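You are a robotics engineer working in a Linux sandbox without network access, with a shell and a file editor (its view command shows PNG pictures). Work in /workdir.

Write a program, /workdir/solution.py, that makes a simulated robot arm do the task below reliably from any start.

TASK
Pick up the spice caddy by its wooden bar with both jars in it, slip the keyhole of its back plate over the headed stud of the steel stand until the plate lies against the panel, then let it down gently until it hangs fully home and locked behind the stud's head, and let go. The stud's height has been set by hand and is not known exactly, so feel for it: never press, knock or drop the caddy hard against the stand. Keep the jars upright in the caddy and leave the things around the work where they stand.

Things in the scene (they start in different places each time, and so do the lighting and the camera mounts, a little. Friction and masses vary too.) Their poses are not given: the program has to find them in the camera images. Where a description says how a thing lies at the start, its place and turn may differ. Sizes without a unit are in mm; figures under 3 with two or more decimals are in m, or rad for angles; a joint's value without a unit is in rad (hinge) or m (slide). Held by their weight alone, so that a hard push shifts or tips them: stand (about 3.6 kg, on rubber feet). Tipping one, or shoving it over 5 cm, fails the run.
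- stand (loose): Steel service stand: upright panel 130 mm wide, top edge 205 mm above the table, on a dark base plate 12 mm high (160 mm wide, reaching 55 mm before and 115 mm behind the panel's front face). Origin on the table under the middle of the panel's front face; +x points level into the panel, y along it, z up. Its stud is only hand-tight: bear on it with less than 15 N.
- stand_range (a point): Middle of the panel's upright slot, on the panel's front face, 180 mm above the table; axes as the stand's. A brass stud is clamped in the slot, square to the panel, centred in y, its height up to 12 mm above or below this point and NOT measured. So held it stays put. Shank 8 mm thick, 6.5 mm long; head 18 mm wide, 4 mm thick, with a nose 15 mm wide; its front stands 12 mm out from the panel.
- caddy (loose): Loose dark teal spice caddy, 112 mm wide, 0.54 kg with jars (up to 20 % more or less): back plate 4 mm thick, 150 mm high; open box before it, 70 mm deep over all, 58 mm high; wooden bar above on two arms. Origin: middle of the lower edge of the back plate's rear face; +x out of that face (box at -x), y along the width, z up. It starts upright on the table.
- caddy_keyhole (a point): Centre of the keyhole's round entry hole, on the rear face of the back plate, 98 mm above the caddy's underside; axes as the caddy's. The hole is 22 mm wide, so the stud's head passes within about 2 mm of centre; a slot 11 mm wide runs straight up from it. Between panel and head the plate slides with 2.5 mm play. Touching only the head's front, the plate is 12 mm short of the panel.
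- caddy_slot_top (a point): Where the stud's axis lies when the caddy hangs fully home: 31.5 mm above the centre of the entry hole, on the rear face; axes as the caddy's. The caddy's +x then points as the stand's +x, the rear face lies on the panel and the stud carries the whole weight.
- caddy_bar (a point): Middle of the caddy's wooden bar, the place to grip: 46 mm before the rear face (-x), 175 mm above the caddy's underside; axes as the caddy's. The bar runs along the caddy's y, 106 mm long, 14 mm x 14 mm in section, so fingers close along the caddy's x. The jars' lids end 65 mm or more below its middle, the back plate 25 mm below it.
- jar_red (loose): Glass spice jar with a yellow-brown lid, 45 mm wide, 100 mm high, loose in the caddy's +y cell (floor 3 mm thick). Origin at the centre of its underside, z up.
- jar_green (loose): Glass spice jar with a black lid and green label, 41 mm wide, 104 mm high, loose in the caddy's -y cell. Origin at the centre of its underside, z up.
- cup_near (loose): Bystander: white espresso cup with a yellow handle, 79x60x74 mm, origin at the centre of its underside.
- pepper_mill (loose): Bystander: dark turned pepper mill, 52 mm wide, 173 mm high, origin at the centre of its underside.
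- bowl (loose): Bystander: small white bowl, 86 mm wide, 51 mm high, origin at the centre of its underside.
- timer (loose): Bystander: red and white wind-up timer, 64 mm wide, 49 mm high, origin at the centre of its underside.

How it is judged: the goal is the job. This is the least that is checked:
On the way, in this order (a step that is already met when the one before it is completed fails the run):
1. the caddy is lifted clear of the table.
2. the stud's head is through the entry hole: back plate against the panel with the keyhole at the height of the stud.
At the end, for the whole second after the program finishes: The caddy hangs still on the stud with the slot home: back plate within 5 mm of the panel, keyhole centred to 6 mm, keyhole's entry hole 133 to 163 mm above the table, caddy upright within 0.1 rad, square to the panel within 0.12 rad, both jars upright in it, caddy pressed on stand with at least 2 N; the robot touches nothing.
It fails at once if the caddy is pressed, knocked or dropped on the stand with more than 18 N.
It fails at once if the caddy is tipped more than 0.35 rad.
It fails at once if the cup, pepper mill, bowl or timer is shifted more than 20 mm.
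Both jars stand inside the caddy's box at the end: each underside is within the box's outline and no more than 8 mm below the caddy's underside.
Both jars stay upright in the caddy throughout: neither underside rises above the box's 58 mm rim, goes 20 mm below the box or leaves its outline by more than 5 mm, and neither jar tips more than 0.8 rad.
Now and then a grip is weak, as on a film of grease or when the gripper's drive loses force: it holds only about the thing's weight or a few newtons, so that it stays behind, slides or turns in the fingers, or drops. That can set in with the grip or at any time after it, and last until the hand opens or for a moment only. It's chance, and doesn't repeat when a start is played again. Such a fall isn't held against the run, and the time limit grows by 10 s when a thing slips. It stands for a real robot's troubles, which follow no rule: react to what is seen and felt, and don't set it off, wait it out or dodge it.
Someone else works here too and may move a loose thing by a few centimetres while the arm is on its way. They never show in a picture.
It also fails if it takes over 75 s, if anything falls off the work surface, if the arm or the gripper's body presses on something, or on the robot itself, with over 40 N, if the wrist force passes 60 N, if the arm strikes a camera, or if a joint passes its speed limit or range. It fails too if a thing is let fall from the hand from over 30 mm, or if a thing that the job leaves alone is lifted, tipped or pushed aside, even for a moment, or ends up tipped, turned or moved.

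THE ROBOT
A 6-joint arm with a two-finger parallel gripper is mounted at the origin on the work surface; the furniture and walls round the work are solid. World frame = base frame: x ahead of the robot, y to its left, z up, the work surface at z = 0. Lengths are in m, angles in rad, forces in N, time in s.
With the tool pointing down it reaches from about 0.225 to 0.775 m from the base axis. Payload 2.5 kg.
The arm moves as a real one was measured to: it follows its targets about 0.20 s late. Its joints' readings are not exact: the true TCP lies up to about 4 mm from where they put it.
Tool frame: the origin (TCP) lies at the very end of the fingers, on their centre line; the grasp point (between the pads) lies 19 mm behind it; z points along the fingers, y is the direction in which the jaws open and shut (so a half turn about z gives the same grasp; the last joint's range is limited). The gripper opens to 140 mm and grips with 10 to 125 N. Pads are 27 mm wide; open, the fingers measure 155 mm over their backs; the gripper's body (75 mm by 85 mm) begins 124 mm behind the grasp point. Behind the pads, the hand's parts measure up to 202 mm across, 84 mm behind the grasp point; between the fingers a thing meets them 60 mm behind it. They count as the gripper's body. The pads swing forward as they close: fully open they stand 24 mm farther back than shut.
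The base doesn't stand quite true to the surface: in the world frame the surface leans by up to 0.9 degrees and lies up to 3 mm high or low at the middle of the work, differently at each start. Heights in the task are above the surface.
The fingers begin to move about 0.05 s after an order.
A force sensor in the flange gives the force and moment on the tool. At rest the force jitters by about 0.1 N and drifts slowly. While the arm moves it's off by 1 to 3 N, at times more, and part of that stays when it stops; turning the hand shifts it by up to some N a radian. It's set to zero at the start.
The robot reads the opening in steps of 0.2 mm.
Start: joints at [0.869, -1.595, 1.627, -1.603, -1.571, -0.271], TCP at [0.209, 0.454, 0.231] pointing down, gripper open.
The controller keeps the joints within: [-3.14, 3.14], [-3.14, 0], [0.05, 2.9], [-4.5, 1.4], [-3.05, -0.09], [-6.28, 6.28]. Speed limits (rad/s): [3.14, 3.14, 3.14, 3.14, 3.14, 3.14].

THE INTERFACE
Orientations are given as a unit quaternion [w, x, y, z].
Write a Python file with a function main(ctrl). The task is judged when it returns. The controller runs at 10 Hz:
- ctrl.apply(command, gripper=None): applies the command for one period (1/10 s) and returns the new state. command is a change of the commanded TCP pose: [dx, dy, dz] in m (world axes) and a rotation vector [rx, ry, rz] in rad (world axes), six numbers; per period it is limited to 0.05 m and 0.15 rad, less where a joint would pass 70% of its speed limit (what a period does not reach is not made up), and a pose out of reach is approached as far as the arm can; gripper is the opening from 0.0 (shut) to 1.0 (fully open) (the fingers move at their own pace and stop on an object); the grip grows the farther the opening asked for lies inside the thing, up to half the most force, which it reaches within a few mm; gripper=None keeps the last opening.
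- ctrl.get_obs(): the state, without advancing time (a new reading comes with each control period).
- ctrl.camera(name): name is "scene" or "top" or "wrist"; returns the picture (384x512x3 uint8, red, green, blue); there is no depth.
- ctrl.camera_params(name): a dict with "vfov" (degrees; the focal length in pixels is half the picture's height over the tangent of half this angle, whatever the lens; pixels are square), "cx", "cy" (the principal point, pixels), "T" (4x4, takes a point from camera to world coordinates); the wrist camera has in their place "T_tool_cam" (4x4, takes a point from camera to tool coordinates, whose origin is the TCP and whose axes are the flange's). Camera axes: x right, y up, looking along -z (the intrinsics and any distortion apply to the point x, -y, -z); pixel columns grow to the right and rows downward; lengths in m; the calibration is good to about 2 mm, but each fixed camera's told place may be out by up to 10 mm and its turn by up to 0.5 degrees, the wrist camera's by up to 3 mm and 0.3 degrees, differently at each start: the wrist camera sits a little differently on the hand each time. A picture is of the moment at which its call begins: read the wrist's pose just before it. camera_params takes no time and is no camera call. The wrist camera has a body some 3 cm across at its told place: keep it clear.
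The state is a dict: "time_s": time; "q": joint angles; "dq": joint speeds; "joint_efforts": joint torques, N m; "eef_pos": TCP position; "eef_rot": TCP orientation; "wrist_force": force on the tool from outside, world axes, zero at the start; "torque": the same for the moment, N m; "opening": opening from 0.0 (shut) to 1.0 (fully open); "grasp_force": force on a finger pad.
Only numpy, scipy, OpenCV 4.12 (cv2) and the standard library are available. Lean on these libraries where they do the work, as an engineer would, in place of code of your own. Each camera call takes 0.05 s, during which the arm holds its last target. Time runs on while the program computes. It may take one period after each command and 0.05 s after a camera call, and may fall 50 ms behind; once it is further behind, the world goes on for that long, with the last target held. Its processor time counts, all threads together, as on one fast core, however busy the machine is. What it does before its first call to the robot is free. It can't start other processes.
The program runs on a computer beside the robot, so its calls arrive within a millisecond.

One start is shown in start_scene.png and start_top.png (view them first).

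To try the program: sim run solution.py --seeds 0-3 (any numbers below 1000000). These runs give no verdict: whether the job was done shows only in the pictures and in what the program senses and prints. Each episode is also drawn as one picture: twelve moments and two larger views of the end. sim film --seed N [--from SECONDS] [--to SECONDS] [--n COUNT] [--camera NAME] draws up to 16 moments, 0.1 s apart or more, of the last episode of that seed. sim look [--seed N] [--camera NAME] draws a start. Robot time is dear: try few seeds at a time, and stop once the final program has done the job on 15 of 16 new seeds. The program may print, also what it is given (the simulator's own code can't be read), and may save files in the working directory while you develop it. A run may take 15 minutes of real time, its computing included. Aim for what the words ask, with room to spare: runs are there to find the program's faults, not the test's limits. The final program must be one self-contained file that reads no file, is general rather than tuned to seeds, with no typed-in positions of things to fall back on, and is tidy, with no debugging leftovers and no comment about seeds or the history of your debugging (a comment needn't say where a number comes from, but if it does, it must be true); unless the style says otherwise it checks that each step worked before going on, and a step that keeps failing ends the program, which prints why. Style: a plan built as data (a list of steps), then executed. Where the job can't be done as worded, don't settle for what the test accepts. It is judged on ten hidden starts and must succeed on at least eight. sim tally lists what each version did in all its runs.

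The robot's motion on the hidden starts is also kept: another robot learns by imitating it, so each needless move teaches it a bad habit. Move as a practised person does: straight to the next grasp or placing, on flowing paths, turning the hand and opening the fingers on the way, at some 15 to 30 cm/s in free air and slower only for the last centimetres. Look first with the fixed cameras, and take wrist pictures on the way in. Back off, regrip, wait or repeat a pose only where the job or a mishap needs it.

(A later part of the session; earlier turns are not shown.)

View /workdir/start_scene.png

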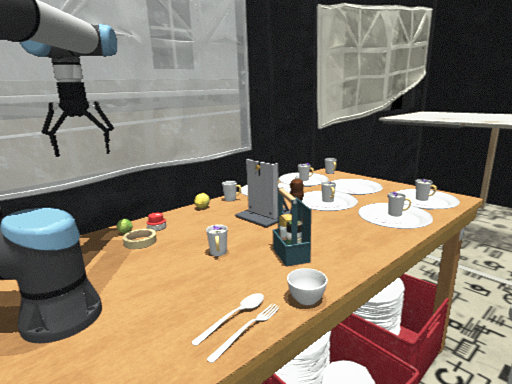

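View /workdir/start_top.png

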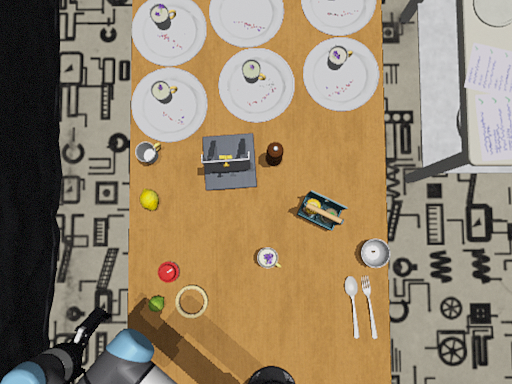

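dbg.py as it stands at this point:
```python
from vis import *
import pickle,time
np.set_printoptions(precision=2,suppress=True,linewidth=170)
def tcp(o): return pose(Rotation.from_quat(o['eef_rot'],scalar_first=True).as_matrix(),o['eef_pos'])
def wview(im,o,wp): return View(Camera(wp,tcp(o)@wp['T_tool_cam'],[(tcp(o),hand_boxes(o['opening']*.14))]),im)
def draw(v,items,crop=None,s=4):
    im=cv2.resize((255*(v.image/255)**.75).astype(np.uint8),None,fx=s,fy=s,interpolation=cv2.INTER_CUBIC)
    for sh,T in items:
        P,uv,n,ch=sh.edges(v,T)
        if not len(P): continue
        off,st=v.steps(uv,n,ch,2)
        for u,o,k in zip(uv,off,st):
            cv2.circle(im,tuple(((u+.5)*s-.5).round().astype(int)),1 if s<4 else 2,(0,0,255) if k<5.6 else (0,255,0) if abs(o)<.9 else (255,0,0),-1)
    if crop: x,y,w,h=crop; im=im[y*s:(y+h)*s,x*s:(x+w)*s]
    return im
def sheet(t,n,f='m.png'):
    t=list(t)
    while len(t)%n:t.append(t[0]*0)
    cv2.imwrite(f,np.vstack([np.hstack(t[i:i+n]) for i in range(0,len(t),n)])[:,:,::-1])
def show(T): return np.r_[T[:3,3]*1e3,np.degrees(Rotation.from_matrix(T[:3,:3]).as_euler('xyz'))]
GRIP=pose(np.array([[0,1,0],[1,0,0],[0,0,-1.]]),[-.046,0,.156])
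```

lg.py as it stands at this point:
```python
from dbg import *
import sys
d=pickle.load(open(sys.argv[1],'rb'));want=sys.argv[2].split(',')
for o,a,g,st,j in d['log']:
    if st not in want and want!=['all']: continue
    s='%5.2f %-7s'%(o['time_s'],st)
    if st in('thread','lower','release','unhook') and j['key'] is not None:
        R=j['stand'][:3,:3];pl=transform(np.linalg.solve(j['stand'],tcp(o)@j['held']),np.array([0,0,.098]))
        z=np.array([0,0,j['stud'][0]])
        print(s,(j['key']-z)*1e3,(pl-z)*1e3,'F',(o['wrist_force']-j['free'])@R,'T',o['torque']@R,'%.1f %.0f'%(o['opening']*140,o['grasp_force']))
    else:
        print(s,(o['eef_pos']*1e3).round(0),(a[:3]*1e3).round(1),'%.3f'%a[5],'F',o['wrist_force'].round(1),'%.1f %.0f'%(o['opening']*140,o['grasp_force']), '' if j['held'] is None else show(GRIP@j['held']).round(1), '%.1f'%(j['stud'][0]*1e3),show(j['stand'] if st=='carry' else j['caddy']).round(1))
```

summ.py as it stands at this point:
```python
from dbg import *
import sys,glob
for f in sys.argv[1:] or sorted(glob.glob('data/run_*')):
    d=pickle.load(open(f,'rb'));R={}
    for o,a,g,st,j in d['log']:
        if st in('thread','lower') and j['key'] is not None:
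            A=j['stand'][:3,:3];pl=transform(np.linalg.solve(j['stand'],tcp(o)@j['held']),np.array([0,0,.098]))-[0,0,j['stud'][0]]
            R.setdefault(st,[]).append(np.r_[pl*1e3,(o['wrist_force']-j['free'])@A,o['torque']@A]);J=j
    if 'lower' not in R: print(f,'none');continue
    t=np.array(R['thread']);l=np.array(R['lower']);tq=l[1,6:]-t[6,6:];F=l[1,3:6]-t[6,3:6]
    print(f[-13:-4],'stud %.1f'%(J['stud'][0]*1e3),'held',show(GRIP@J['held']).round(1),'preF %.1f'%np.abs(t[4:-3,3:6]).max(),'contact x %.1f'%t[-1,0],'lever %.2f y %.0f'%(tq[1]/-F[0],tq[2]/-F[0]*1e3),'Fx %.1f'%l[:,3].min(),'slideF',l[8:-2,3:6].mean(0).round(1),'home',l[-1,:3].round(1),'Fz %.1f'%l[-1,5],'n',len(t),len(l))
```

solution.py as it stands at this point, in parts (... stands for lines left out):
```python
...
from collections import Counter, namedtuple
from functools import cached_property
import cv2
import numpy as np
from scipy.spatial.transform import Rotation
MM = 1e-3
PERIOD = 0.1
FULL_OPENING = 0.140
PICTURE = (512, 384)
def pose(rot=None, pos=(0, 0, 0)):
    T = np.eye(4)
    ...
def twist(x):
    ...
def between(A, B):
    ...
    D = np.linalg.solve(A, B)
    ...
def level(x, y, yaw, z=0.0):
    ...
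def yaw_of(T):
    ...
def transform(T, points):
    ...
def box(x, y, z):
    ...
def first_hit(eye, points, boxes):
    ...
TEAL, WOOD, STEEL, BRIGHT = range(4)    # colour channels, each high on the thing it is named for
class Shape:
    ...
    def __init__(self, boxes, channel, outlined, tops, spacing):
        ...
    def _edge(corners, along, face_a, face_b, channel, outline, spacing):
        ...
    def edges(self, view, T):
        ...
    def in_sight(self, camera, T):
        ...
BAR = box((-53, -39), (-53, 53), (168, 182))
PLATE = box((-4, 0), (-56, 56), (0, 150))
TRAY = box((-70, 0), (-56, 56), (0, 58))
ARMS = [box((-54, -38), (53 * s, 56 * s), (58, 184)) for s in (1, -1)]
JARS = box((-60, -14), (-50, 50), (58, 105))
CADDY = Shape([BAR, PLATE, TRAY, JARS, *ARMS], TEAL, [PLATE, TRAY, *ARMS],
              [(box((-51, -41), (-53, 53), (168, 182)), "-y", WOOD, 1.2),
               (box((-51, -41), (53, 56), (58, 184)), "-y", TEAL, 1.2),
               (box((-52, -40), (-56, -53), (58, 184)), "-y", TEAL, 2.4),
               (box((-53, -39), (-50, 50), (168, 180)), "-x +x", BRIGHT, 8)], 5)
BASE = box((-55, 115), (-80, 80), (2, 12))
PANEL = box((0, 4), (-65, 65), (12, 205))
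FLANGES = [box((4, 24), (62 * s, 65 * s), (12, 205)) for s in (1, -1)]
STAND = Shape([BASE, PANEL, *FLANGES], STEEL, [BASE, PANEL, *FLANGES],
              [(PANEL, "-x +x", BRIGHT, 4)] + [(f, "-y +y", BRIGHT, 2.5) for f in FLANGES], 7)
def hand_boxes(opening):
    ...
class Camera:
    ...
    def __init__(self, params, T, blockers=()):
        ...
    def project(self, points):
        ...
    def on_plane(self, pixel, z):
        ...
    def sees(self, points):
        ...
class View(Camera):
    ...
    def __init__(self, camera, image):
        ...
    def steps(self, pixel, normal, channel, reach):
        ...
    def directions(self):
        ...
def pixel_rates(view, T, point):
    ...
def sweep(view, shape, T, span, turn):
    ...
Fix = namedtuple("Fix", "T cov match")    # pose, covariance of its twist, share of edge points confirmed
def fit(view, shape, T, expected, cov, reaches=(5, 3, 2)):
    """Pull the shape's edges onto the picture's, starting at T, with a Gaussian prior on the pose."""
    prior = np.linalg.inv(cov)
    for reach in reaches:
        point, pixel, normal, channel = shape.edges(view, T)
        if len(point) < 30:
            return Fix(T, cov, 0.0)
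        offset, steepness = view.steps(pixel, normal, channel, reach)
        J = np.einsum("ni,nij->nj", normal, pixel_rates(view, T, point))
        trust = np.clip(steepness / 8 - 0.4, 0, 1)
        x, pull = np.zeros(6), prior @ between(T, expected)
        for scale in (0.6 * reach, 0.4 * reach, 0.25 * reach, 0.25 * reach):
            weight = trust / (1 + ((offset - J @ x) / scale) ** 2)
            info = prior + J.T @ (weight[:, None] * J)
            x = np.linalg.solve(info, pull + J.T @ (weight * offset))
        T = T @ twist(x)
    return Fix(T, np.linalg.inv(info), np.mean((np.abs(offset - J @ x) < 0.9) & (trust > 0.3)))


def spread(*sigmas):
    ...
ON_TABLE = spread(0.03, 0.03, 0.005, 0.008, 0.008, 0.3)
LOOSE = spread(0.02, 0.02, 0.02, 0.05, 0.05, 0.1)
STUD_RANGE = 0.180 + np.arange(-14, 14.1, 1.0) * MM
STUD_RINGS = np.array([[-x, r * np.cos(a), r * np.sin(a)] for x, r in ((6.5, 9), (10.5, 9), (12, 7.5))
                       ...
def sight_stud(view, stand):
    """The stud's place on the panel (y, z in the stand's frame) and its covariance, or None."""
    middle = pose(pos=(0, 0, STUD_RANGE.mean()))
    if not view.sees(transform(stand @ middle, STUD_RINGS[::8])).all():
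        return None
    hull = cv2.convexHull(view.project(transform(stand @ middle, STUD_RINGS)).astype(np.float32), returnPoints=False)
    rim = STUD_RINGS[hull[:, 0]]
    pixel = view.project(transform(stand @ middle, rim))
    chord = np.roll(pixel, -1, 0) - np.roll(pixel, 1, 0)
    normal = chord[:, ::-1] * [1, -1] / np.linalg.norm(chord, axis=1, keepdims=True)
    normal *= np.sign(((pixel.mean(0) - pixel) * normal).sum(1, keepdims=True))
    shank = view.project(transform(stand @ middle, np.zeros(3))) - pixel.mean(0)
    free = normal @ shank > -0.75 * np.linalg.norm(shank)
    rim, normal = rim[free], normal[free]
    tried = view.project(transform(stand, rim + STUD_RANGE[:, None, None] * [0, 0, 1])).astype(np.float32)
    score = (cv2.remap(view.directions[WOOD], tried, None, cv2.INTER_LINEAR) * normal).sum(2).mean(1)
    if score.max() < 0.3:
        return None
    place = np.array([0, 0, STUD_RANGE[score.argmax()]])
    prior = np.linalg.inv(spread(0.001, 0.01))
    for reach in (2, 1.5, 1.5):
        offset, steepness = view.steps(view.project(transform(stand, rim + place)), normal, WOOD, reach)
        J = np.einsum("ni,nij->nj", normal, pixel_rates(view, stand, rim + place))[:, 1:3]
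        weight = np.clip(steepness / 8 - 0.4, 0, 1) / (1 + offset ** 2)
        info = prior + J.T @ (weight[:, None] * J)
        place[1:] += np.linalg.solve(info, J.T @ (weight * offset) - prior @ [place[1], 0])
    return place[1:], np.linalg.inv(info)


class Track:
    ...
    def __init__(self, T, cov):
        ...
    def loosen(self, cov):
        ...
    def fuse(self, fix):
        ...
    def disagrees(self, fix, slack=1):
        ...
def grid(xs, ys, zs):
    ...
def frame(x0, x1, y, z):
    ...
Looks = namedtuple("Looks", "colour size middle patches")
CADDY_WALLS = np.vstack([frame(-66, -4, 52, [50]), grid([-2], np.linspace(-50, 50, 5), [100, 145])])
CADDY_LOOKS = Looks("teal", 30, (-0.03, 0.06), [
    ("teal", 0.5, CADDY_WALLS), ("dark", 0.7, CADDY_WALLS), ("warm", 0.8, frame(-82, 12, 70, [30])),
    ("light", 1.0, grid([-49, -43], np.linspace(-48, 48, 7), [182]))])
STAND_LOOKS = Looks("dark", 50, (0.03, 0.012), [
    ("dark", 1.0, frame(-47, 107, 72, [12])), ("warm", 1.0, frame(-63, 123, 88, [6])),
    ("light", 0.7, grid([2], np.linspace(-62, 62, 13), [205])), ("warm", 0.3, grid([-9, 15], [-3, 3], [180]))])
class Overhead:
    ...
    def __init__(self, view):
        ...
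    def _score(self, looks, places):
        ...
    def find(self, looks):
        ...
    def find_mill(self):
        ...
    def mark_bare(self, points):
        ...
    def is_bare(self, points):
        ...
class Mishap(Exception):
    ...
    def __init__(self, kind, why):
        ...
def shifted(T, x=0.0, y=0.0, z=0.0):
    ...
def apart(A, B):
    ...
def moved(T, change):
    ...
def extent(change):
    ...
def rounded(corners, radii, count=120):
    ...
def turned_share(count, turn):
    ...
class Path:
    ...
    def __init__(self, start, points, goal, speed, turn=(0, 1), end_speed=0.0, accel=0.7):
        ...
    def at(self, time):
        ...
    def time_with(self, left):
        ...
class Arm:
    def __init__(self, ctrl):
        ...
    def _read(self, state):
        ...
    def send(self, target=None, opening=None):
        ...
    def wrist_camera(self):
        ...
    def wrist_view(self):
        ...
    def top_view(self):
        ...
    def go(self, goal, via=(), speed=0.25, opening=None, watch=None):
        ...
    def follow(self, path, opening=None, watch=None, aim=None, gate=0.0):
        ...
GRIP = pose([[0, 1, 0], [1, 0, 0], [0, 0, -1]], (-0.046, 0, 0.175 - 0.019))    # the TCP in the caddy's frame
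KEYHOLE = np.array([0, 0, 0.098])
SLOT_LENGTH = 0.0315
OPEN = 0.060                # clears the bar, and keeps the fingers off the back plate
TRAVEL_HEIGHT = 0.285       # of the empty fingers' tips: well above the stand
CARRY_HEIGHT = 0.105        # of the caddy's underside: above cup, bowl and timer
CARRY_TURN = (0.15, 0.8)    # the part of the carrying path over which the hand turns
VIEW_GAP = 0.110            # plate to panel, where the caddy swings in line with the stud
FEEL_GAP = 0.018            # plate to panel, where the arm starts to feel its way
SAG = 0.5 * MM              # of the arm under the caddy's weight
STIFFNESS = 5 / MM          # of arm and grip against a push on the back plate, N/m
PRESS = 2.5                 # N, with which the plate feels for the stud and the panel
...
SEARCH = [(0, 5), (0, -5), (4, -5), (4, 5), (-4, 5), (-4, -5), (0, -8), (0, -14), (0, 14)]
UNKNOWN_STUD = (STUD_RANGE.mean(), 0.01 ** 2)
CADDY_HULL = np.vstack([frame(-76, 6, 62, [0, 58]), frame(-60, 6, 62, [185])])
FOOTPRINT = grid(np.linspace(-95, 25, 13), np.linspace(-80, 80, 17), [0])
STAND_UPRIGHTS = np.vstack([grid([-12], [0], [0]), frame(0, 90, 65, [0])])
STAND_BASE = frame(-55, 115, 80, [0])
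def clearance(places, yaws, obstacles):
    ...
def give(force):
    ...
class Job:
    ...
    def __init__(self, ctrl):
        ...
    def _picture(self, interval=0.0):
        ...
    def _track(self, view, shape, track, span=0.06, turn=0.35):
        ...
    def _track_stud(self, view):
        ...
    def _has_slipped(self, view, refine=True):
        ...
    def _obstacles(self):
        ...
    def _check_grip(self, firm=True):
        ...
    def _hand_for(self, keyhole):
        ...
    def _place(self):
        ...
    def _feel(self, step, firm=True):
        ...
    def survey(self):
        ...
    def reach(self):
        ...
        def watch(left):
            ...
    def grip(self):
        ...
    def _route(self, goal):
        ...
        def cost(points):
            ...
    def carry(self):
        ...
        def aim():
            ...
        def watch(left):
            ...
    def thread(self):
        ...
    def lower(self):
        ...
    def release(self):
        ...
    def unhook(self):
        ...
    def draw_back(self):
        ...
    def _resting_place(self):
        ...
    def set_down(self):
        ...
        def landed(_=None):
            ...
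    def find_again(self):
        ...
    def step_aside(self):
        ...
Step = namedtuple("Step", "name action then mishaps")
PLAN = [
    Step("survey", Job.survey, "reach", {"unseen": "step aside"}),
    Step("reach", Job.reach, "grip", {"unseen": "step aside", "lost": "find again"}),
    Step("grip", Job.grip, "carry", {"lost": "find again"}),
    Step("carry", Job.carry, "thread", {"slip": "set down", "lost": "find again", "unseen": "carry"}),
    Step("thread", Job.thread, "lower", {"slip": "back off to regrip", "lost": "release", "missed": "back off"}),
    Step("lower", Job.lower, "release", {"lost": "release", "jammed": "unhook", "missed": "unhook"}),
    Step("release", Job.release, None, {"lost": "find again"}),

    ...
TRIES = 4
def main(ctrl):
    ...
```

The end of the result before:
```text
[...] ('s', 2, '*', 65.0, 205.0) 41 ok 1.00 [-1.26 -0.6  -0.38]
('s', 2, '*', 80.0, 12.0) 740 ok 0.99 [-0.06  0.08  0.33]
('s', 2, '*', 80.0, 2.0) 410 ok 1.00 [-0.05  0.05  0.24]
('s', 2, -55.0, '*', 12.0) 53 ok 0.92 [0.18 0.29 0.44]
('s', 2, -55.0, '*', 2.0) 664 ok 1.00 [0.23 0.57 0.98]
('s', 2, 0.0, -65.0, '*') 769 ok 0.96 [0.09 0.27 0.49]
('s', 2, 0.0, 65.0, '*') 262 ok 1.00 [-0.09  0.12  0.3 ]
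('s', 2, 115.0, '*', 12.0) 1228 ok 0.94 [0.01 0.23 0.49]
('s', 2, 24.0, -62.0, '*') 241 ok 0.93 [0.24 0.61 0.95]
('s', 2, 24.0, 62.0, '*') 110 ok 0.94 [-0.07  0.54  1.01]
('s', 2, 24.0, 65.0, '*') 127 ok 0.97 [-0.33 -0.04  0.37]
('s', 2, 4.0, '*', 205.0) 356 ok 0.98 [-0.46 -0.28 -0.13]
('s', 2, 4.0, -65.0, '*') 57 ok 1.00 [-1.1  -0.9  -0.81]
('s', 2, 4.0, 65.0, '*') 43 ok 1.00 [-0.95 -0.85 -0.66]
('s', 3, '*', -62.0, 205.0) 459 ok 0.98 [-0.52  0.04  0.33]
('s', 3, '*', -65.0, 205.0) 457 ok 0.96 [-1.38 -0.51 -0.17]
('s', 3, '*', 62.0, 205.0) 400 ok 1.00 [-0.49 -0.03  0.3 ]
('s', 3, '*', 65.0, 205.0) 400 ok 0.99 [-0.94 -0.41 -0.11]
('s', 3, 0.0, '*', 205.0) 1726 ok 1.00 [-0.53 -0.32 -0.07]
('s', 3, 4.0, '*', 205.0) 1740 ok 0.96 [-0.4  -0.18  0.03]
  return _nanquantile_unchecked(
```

```bash
cd /workdir; cat > cal2.py <<'E'
from dbg import *
import glob,sys
from collections import defaultdict
import scipy.sparse as sp, scipy.sparse.linalg as sl
def keyof(sh,P,ch):
    ks=[]
    for p,c in zip(P,ch):
        i=np.where((sh.point==p).all(1)&(sh.channel==c))[0][0]
        ks.append((int(c),)+tuple('*' if sh.tangent[i][a] else round(float(p[a])*1e3,1) for a in range(3)))
    return ks
idx={};sig={};rows=[];rhs=[]
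def var(k,s):
    if k not in idx: idx[k]=len(idx);sig[k]=s
    return idx[k]
TRUST={('c',0,0.0,'*',150.0),('c',0,0.0,56.0,'*'),('c',0,'*',56.0,0.0),('c',0,-4.0,-56.0,'*'),('s',2,0.0,-65.0,'*'),('s',2,0.0,65.0,'*'),('s',2,'*',80.0,12.0),('s',2,'*',-80.0,12.0),('s',2,115.0,'*',12.0)}
for f in sorted(glob.glob('data/run_*')):
    d=pickle.load(open(f,'rb'));last={st:j for o,a,g,st,j in d['log']}
    for vi,(n,o,im,st) in enumerate(d['shots']):
        if n!='wrist':continue
        v=wview(im,o,d['wp']);it=[]
        if st=='reach': it=[('c',CADDY,last['reach']['caddy'])]
        if st=='carry':
            H=tcp(o)@last['carry']['held'];it=[('h',CADDY,H),('s',STAND,last['carry']['stand'])]
        for nm,sh,T in it:
            if nm=='s':v.blockers.append((H,CADDY.boxes))
            if nm=='h' and vi%3:continue
            if not sh.in_sight(v,T):continue
            P,uv,nn,ch=sh.edges(v,T);off,k=v.steps(uv,nn,ch,2)
            if np.mean((abs(off)<1.2)&(k>6))<.7:continue
            J=np.einsum('ni,nij->nj',nn,pixel_rates(v,T,P));ks=keyof(sh,P,ch)
            Jc=np.einsum('ni,nij->nj',nn,pixel_rates(v,tcp(o),transform(np.linalg.solve(tcp(o),T),P)))
            seq=[var((f,nm,a),1) for a in range(6)];pv=[var((f,vi,nm,a),2e-4 if a<3 else 3e-4) for a in range(6)];cam=[var((f,'cam',a),.002 if a<3 else .003) for a in range(6)]
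            for i in np.where(k>6)[0]:
                key=('s' if nm=='s' else 'c',)+ks[i];r={}
                for a in range(6): r[seq[a]]=J[i,a];r[pv[a]]=J[i,a];r[cam[a]]=Jc[i,a]
                for a in range(3):
                    if key[2+a]!='*': r[var((key,a),5e-5 if key in TRUST else 1e-3)]=J[i,a]
                r[var(('bias',key[0],key[1]),.3)]=1
                rows.append(r);rhs.append(off[i])
A=sp.csr_matrix(([v for r in rows for v in r.values()],([i for i,r in enumerate(rows) for _ in r],[k for r in rows for k in r])));b=np.array(rhs)
S=np.array([sig[k] for k in idx]);w=np.ones(len(b))
for _ in range(5):
    N=(A.T@sp.diags(w)@A).toarray()+np.diag(1/S**2);x=np.linalg.solve(N,A.T@(w*b));r=b-A@x;w=1/(1+(r/.5)**2)
C=np.sqrt(np.diag(np.linalg.inv(N)));print('mad',np.median(abs(r)))
out=defaultdict(list)
for k,i in idx.items():
    if k[0]=='bias':print(k,'%.2f'%x[i])
    elif isinstance(k[0],tuple): out[k[0]].append('%s %+.2f(%.2f)'%('xyz'[k[1]],x[i]*1e3,C[i]*1e3))
for k in sorted(out,key=str):print(k,out[k])
for nm in 'chs':
    X=np.array([[x[idx[(f,nm,a)]] for a in range(6)] for f in sorted(glob.glob('data/run_*')) if (f,nm,0) in idx]);print(nm,X.mean(0)*[1e3,1e3,1e3,57,57,57],X.std(0)*[1e3,1e3,1e3,57,57,57])
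E
python3 cal2.py; python3 lg.py data/run_216489667.pkl reach,grip,carry | tail -52 | head -34
```

```text
mad 0.12691434550073633
('bias', 'c', 0) 0.11
('bias', 'c', 1) -0.02
('bias', 's', 2) 0.46
('bias', 's', 3) 0.11
('c', 0, '*', -56.0, 184.0) ['y -0.06(0.41)', 'z -1.10(0.66)']
('c', 0, '*', -56.0, 58.0) ['y -1.84(0.40)', 'z +0.55(0.87)']
('c', 0, '*', 53.0, 184.0) ['y -0.02(0.13)', 'z -1.81(0.44)']
('c', 0, '*', 56.0, 0.0) ['y +0.06(0.05)', 'z -0.01(0.05)']
('c', 0, -38.0, -53.0, '*') ['x -0.10(0.14)', 'y -1.00(0.31)']
('c', 0, -4.0, -56.0, '*') ['x +0.01(0.05)', 'y +0.00(0.05)']
('c', 0, -54.0, -53.0, '*') ['x -0.62(0.30)', 'y +0.00(1.00)']
('c', 0, -54.0, -56.0, '*') ['x -0.32(0.12)', 'y +1.01(0.24)']
('c', 0, -70.0, '*', 0.0) ['x -0.17(0.18)', 'z +0.57(0.49)']
('c', 0, -70.0, '*', 58.0) ['x -1.26(0.13)', 'z +0.16(0.99)']
('c', 0, -70.0, -56.0, '*') ['x -0.41(0.20)', 'y +0.97(0.35)']
('c', 0, -70.0, 56.0, '*') ['x -0.12(0.35)', 'y -0.14(0.57)']
('c', 0, 0.0, '*', 150.0) ['x +0.03(0.05)', 'z +0.01(0.05)']
('c', 0, 0.0, 56.0, '*') ['x -0.03(0.05)', 'y -0.06(0.05)']
('c', 1, '*', -53.0, 182.0) ['y +0.91(0.47)', 'z +0.01(0.63)']
('s', 2, '*', -62.0, 205.0) ['y +0.57(0.74)', 'z +0.03(1.00)']
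('s', 2, '*', -65.0, 205.0) ['y -0.58(0.27)', 'z +0.67(0.61)']
('s', 2, '*', -80.0, 12.0) ['y -0.01(0.05)', 'z -0.00(0.05)']
('s', 2, '*', -80.0, 2.0) ['y -0.09(0.28)', 'z +0.12(0.95)']
('s', 2, '*', 62.0, 205.0) ['y -1.22(0.22)', 'z +0.19(0.77)']
('s', 2, '*', 65.0, 205.0) ['y +0.46(0.22)', 'z +0.43(0.83)']
('s', 2, '*', 80.0, 12.0) ['y +0.02(0.05)', 'z -0.01(0.05)']
('s', 2, '*', 80.0, 2.0) ['y -0.19(0.25)', 'z +1.77(0.79)']
('s', 2, -55.0, '*', 12.0) ['x +0.19(0.51)', 'z -0.01(1.00)']
('s', 2, -55.0, '*', 2.0) ['x +0.88(0.19)', 'z +0.69(0.89)']
('s', 2, -55.0, -80.0, '*') ['x +0.26(0.92)', 'y +0.41(0.71)']
('s', 2, -55.0, 80.0, '*') ['x +1.44(0.53)', 'y -1.13(0.38)']
('s', 2, 0.0, -65.0, '*') ['x +0.00(0.05)', 'y +0.01(0.05)']
('s', 2, 0.0, 65.0, '*') ['x +0.01(0.05)', 'y -0.01(0.05)']
('s', 2, 115.0, '*', 12.0) ['x -0.01(0.05)', 'z -0.01(0.05)']
('s', 2, 115.0, -80.0, '*') ['x -0.11(0.96)', 'y +0.38(0.77)']
('s', 2, 115.0, 80.0, '*') ['x -0.22(0.94)', 'y -0.66(0.45)']
('s', 2, 24.0, -62.0, '*') ['x -0.81(0.37)', 'y +0.56(0.25)']
('s', 2, 24.0, -65.0, '*') ['x -0.00(1.00)', 'y +0.06(0.45)']
('s', 2, 24.0, 62.0, '*') ['x -1.06(0.51)', 'y -0.74(0.21)']
('s', 2, 24.0, 65.0, '*') ['x -0.66(0.51)', 'y -0.05(0.18)']
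('s', 2, 4.0, '*', 205.0) ['x +0.38(0.43)', 'z +0.68(0.74)']
('s', 2, 4.0, -65.0, '*') ['x -0.51(0.91)', 'y -0.98(0.32)']
('s', 2, 4.0, 65.0, '*') ['x -0.32(0.95)', 'y +0.91(0.28)']
('s', 3, '*', -62.0, 205.0) ['y +0.86(0.23)', 'z +1.40(0.39)']
('s', 3, '*', -65.0, 205.0) ['y +0.06(0.23)', 'z +1.11(0.39)']
('s', 3, '*', 62.0, 205.0) ['y -0.68(0.21)', 'z +1.04(0.43)']
('s', 3, '*', 65.0, 205.0) ['y -0.07(0.21)', 'z +1.07(0.44)']
('s', 3, 0.0, '*', 205.0) ['x -0.40(0.35)', 'z -0.11(0.57)']
('s', 3, 4.0, '*', 205.0) ['x -0.18(0.36)', 'z +0.79(0.58)']
c [ 0.96  0.64  1.01  0.12 -0.07 -0.16] [1.04 0.56 0.23 0.1  0.13 0.12]
h [ 1.56  0.61  1.21  0.01 -0.42  0.21] [1.   0.58 0.31 0.1  0.14 0.1 ]
s [-0.29  0.7   1.8  -0.03 -0.02 -0.17] [1.25 0.71 0.4  0.09 0.16 0.1 ]
 0.95 reach   [308. 328. 271.] [ 18.2 -23.5   4. ] 0.021 F [0.5 1.  0. ] 60.1 0  180.0 [662.1 -81.8   0.    0.    0.   -9. ]
 1.05 reach   [326. 305. 276.] [ 18.2 -23.7   2.8] 0.022 F [ 1.2 -0.   0.5] 60.1 0  180.0 [662.1 -81.8   0.    0.    0.   -9. ]
 1.15 reach   [344. 281. 280.] [ 18.3 -23.7   1.6] 0.023 F [ 1.5  0.9 -0.2] 60.1 0  180.0 [662.1 -81.8   0.    0.    0.   -9. ]
 1.25 reach   [362. 258. 282.] [ 18.3 -23.8   0.4] 0.022 F [ 1.   0.6 -1. ] 60.1 0  180.0 [662.1 -81.8   0.    0.    0.   -9. ]
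 1.35 reach   [380. 234. 284.] [ 18.3 -23.8   0. ] 0.022 F [ 2.3 -0.1  0.4] 60.1 0  180.0 [662.1 -81.8   0.    0.    0.   -9. ]
 1.45 reach   [399. 211. 285.] [ 18.3 -23.8   0. ] 0.020 F [ 0.3 -0.2  0.3] 60.1 0  180.0 [662.1 -81.8   0.    0.    0.   -9. ]
 1.60 reach   [423. 179. 285.] [ 20.4 -20.6   0.2] 0.018 F [ 1.1 -0.5  0.1] 60.1 0  180.0 [665.5 -77.3   0.3  -0.3   0.   -9.1]
 1.70 reach   [439. 160. 285.] [ 28.3 -34.4   0.1] 0.023 F [-0.   1.3 -0.3] 60.1 0  180.0 [665.5 -77.3   0.3  -0.3   0.   -9.1]
 1.85 reach   [468. 127. 285.] [ 18.5 -23.1   0.1] 0.009 F [ 1.1 -0.3 -0.4] 60.1 0  180.0 [665.5 -77.3   0.5  -0.3  -0.1  -9.4]
 1.95 reach   [486. 105. 286.] [ 27.6 -35.4   0. ] 0.009 F [1.1 0.6 0.2] 60.1 0  180.0 [665.5 -77.3   0.5  -0.3  -0.1  -9.4]
 2.05 reach   [507.  79. 286.] [ 18.4 -23.7   0. ] 0.001 F [ 1.5 -0.5 -1.2] 60.1 0  180.0 [665.5 -77.3   0.5  -0.3  -0.1  -9.4]
 2.15 reach   [528.  52. 286.] [ 18.3 -23.7   0. ] -0.000 F [ 2.1 -1.3 -0.3] 60.1 0  180.0 [665.5 -77.3   0.5  -0.3  -0.1  -9.4]
 2.30 reach   [554.  18. 286.] [ 17.9 -23.5  -1.1] 0.005 F [ 1.8 -0.6  0.3] 60.1 0  180.0 [666.1 -77.8  -0.9  -0.2  -0.1  -8.9]
 2.40 reach   [569.  -1. 285.] [ 20.9 -27.2  -8.6] 0.002 F [1.9 0.6 0.2] 60.1 0  180.0 [666.1 -77.8  -0.9  -0.2  -0.1  -8.9]
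 2.55 reach   [592. -32. 279.] [  8.8 -11.6 -11.5] 0.004 F [ 2.  -1.3  0.2] 60.1 0  180.0 [665.7 -77.3  -0.2  -0.2  -0.2  -8.6]
 2.65 reach   [603. -46. 271.] [  7.8 -10.2 -27.6] 0.001 F [ 1.6 -0.8  1. ] 60.1 0  180.0 [665.7 -77.3  -0.2  -0.2  -0.2  -8.6]
 2.80 reach   [614. -62. 247.] [  0.9  -1.4 -23.4] 0.000 F [ 2.9 -1.6  0.6] 60.1 0  180.0 [664.8 -76.7  -0.1  -0.2  -0.1  -8.6]
 2.90 reach   [618. -66. 229.] [ -0.2   0.1 -25.6] 0.000 F [ 1.3 -1.1  0.4] 60.1 0  180.0 [664.8 -76.7  -0.1  -0.2  -0.1  -8.6]
 3.05 reach   [619. -69. 200.] [ -0.5   0.3 -11.7] 0.000 F [ 1.  -1.5 -0.4] 60.1 0  180.0 [664.1 -76.3  -0.1  -0.2  -0.1  -8.6]
 3.15 reach   [619. -69. 187.] [ -0.2   0.1 -12. ] 0.000 F [ 1.7 -0.5  0.1] 60.1 0  180.0 [664.1 -76.3  -0.1  -0.2  -0.1  -8.6]
 3.25 reach   [619. -69. 175.] [-0.1  0.  -3.9] 0.000 F [ 1.9 -0.8 -0.8] 60.1 0  180.0 [664.1 -76.3  -0.1  -0.2  -0.1  -8.6]
 3.35 reach   [619. -69. 166.] [-0.1  0.  -3. ] 0.000 F [ 2.1 -0.6 -0.6] 60.1 0  180.0 [664.1 -76.3  -0.1  -0.2  -0.1  -8.6]
 3.45 reach   [618. -69. 161.] [ 0.   0.  -1.2] -0.000 F [ 1.6 -0.5 -0.2] 60.1 0  180.0 [664.1 -76.3  -0.1  -0.2  -0.1  -8.6]
 3.55 grip    [618. -69. 158.] [0. 0. 0.] 0.000 F [ 1.9 -0.6 -0.2] 50.1 0  180.0 [664.1 -76.3  -0.1  -0.2  -0.1  -8.6]
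 3.65 grip    [618. -69. 157.] [0. 0. 0.] 0.000 F [ 1.9 -0.7  0.1] 25.1 0  180.0 [664.1 -76.3  -0.1  -0.2  -0.1  -8.6]
 3.75 grip    [619. -69. 157.] [0. 0. 0.] 0.000 F [ 3.  -0.5  4.4] 11.5 62  180.0 [664.1 -76.3  -0.1  -0.2  -0.1  -8.6]
 3.85 carry   [619. -69. 157.] [0.  0.  3.3] 0.000 F [ 3.  -1.   1.8] 11.5 62 [-0.5  0.1 -0.7  0.   0.1 -0. ] 180.0 [537.4 218.5   0.    0.    0.   10.1]
 4.00 carry   [618. -69. 158.] [0.4 0.2 6.5] 0.006 F [ 1.8 -0.7 -5.3] 11.5 61 [-1.9  0.  -0.4  0.2  0.3 -0.6] 180.0 [537.4 218.5   0.    0.    0.   10.1]
 4.10 carry   [618. -68. 162.] [ 0.1  0.1 20.4] 0.002 F [ 1.6 -0.5 -7.1] 11.5 61 [-1.9  0.  -0.4  0.2  0.3 -0.6] 180.0 [537.4 218.5   0.    0.    0.   10.1]
 4.20 carry   [618. -68. 173.] [-0.1  0.1 19.6] 0.001 F [ 1.1 -0.8 -6. ] 11.5 61 [-1.9  0.  -0.4  0.2  0.3 -0.6] 180.0 [537.4 218.5   0.    0.    0.   10.1]
 4.35 carry   [619. -68. 196.] [-2.2  1.1 17.8] 0.000 F [ 1.7 -0.5 -5.3] 11.5 61 [-1.9  0.  -0.4  0.2  0.3 -0.5] 180.0 [537.4 218.5   0.    0.    0.   10.1]
 4.45 carry   [617. -68. 210.] [-9.1  4.2 20.6] 0.002 F [ 3.1 -1.4 -5.6] 11.5 61 [-1.9  0.  -0.4  0.2  0.3 -0.5] 180.0 [537.4 218.5   0.    0.    0.   10.1]
 4.55 carry   [613. -66. 227.] [-10.2   4.7   9.2] 0.005 F [ 2.1 -0.7 -4. ] 11.5 61 [-1.9  0.  -0.4  0.2  0.3 -0.5] 180.0 [537.4 218.5   0.    0.    0.   10.1]
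 4.70 carry   [602. -61. 246.] [-12.8   5.9   5.4] 0.009 F [ 2.5 -0.3 -4.4] 11.5 61 [-1.9 -0.  -0.4  0.2  0.3 -0.5] 180.0 [537.4 218.5   0.    0.    0.   10.1]
```

```bash
cd /workdir; python3 lg.py data/run_216489667.pkl carry | tail -22; cat > t6.py <<'E'
from dbg import *
import sys
d=pickle.load(open(sys.argv[1],'rb'));t=[]
byt={round(o['time_s'],3):j for o,a,g,st,j in d['log']}
for n,o,im,st in d['shots']:
    if n!='wrist' or st not in sys.argv[2].split(','):continue
    j=byt[round(o['time_s'],3)];v=wview(im,o,d['wp']);H=tcp(o)@j['held'];fx=fit(v,CADDY,H,H,LOOSE,(4,2))
    v2=wview(im,o,d['wp']);v2.blockers.append((H,CADDY.boxes));fs=fit(v2,STAND,j['stand'],j['stand'],LOOSE);sd=sight_stud(v2,fs.T)
    print('%.2f'%o['time_s'],'%.2f'%fx.match,show(GRIP@np.linalg.solve(tcp(o),fx.T)),'%.2f'%(np.sqrt(fx.cov[2,2])*1e3),'| %.2f'%fs.match,show(fs.T@pose(pos=[0,0,.18])),'%.1f'%(np.sqrt(fs.cov[2,2])*1e3),sd and sd[0]*1e3)
    t.append(draw(v,[(CADDY,fx.T),(STAND,fs.T)],(215,120,200,200),3))
sheet(t[-9:],3)
E
python3 t6.py data/run_216489667.pkl carry
```

View /workdir/m.png

```text
 4.35 carry   [619. -68. 196.] [-2.2  1.1 17.8] 0.000 F [ 1.7 -0.5 -5.3] 11.5 61 [-1.9  0.  -0.4  0.2  0.3 -0.5] 180.0 [537.4 218.5   0.    0.    0.   10.1]
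 4.45 carry   [617. -68. 210.] [-9.1  4.2 20.6] 0.002 F [ 3.1 -1.4 -5.6] 11.5 61 [-1.9  0.  -0.4  0.2  0.3 -0.5] 180.0 [537.4 218.5   0.    0.    0.   10.1]
 4.55 carry   [613. -66. 227.] [-10.2   4.7   9.2] 0.005 F [ 2.1 -0.7 -4. ] 11.5 61 [-1.9  0.  -0.4  0.2  0.3 -0.5] 180.0 [537.4 218.5   0.    0.    0.   10.1]
 4.70 carry   [602. -61. 246.] [-12.8   5.9   5.4] 0.009 F [ 2.5 -0.3 -4.4] 11.5 61 [-1.9 -0.  -0.4  0.2  0.3 -0.5] 180.0 [537.4 218.5   0.    0.    0.   10.1]
 4.80 carry   [592. -56. 252.] [-25.3  12.    1.9] 0.024 F [ 3.6 -1.1 -6. ] 10.9 66 [-1.9 -0.  -0.4  0.2  0.3 -0.5] 180.0 [537.4 218.5   0.    0.    0.   10.1]
 4.90 carry   [576. -48. 257.] [-20.6  12.1   0. ] 0.026 F [ 2.9 -1.1 -4.1] 10.9 66 [-1.9 -0.  -0.4  0.2  0.3 -0.5] 180.0 [537.4 218.5   0.    0.    0.   10.1]
 5.05 carry   [549. -34. 260.] [-19.6  14.4   0.9] 0.032 F [ 2.1 -1.5 -4.5] 10.9 66 [-1.9  0.1 -1.9  0.1  0.2 -0.6] 180.0 [537.4 218.5   0.    0.    0.   10.1]
 5.15 carry   [533. -23. 261.] [-26.4  25.8   0.4] 0.053 F [ 3.8 -3.5 -4.9] 10.9 66 [-1.9  0.1 -1.9  0.1  0.2 -0.6] 180.0 [537.4 218.5   0.    0.    0.   10.1]
 5.25 carry   [513.  -5. 261.] [-15.1  19.1   0.1] 0.036 F [ 2.6 -0.6 -5.4] 10.9 66 [-1.9  0.1 -1.9  0.1  0.2 -0.6] 180.0 [537.4 218.5   0.    0.    0.   10.1]
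 5.40 carry   [488.  21. 262.] [-13.5  24.   -1.6] 0.034 F [ 2.4 -2.6 -5. ] 10.9 66 [-1.8  0.1 -2.8  0.   0.1 -0.6] 180.0 [537.3 223.8  -3.7   0.1  -0.   10. ]
 5.50 carry   [475.  40. 261.] [-18.6  33.8  -0.6] 0.048 F [ 3.8 -3.2 -5.1] 10.9 66 [-1.8  0.1 -2.8  0.   0.1 -0.6] 180.0 [537.3 223.8  -3.7   0.1  -0.   10. ]
 5.60 carry   [460.  65. 260.] [-12.3  22.2  -0.3] 0.026 F [ 3.4 -1.5 -4.3] 10.9 66 [-1.8  0.1 -2.8  0.   0.1 -0.6] 180.0 [537.3 223.8  -3.7   0.1  -0.   10. ]
 5.75 carry   [441.  98. 260.] [-11.2  21.7   6.7] 0.019 F [ 3.3 -1.7 -5.9] 10.9 66 [-1.7  0.1 -3.5 -0.   0.1 -0.6] 190.8 [538.7 222.9  -4.   -0.    0.1  10. ]
 5.90 carry   [427. 123. 264.] [-15.2  27.4   4.5] 0.012 F [ 4.7 -2.3 -4.9] 10.9 66 [-1.7 -0.1 -4.  -0.   0.1 -0.6] 191.3 [538.6 222.2  -1.8   0.    0.1   9.9]
 6.05 carry   [414. 149. 268.] [-5.  19.5 -1.6] 0.000 F [ 3.  -2.5 -4.6] 10.9 66 [-1.6 -0.1 -4.3 -0.   0.1 -0.6] 186.9 [538.8 221.9  -1.4   0.    0.1   9.9]
 6.20 carry   [406. 171. 269.] [ 6.1 13.2 -3.6] 0.000 F [ 3.  -0.7 -4.1] 10.9 66 [-1.6 -0.2 -4.6 -0.   0.1 -0.6] 185.3 [538.8 221.8  -0.9   0.    0.2  10. ]
 6.35 carry   [407. 186. 266.] [18.3  8.3 -5.5] 0.000 F [ 2.9 -0.4 -4.6] 10.9 66 [-1.5 -0.2 -4.8  0.   0.1 -0.6] 184.5 [538.9 221.5  -0.7   0.1   0.2  10. ]
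 6.50 carry   [420. 196. 262.] [23.   4.  -5.8] 0.000 F [ 2.8 -1.3 -4.4] 10.9 66 [-1.5 -0.2 -5.   0.   0.1 -0.6] 184.0 [538.9 221.3  -0.6   0.1   0.2  10. ]
 6.65 carry   [440. 203. 256.] [14.9  2.4 -3.7] 0.000 F [ 3.4 -1.  -4.6] 10.9 66 [-1.5 -0.2 -5.2  0.   0.2 -0.6] 183.7 [538.8 221.1  -0.5   0.1   0.2  10. ]
 6.75 carry   [452. 205. 253.] [ 9.5  1.5 -2.4] 0.000 F [ 4.3 -0.7 -4.7] 10.9 66 [-1.5 -0.2 -5.2  0.   0.2 -0.6] 183.7 [538.8 221.1  -0.5   0.1   0.2  10. ]
 6.85 carry   [464. 207. 250.] [ 3.   0.5 -0.7] 0.000 F [ 4.2 -1.  -4.9] 10.9 66 [-1.5 -0.2 -5.2  0.   0.2 -0.6] 183.7 [538.8 221.1  -0.5   0.1   0.2  10. ]
 6.95 carry   [471. 208. 248.] [ 1.   0.2 -0.2] -0.000 F [ 4.5 -0.9 -4.7] 10.9 66 [-1.5 -0.2 -5.2  0.   0.2 -0.6] 183.7 [538.8 221.1  -0.5   0.1   0.2  10. ]
3.85 0.98 [-1.89  0.03 -0.39  0.21  0.32 -0.56] 0.50 | 0.00 [537.38 218.54 180.     0.     0.    10.14] 20.0 None
4.20 0.97 [-2.02  0.02 -0.42  0.2   0.36 -0.54] 0.51 | 0.00 [537.38 218.54 180.     0.     0.    10.14] 20.0 None
4.55 0.98 [-1.92 -0.03 -0.43  0.19  0.32 -0.56] 0.51 | 1.00 [536.06 224.57 175.3    0.02  -0.05  10.13] 4.9 None
4.90 0.95 [-1.47 -0.24 -5.97  0.11  0.19 -0.53] 0.55 | 1.00 [536.93 224.5  175.63   0.01   0.11  10.06] 3.9 None
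5.25 0.96 [-1.41 -0.25 -5.88  0.09  0.15 -0.53] 0.54 | 0.91 [537.33 223.61 175.95   0.07  -0.01  10.04] 1.7 None
5.60 0.97 [-1.42 -0.17 -5.83  0.1   0.15 -0.51] 0.54 | 0.92 [539.45 223.   175.24   0.     0.14  10.04] 0.9 [  0.19 190.67]
5.75 0.96 [-1.65 -0.4  -5.9   0.03  0.25 -0.55] 0.55 | 0.83 [538.49 221.97 179.62  -0.12   0.15   9.89] 0.6 [ -0.28 191.87]
5.90 0.95 [-1.6  -0.39 -5.87  0.07  0.23 -0.63] 0.54 | 0.90 [539.2  221.74 178.88   0.05   0.18   9.97] 0.7 [ -0.08 181.7 ]
6.05 0.97 [-1.5  -0.34 -5.82  0.09  0.19 -0.66] 0.54 | 0.90 [538.92 221.64 179.85   0.13   0.2   10.03] 0.7 [ -0.34 181.88]
6.20 0.97 [-1.54 -0.28 -5.88  0.1   0.22 -0.66] 0.54 | 0.91 [539.44 221.18 179.43   0.14   0.19  10.04] 0.7 [ -0.38 181.8 ]
6.35 0.96 [-1.59 -0.23 -5.94  0.12  0.25 -0.63] 0.55 | 0.94 [539.57 220.85 179.45   0.23   0.24  10.09] 0.7 [ -0.33 181.9 ]
6.50 0.97 [-1.59 -0.2  -5.93  0.14  0.25 -0.63] 0.55 | 0.96 [539.44 220.56 179.57   0.28   0.28  10.08] 0.7 [ -0.36 181.81]
```

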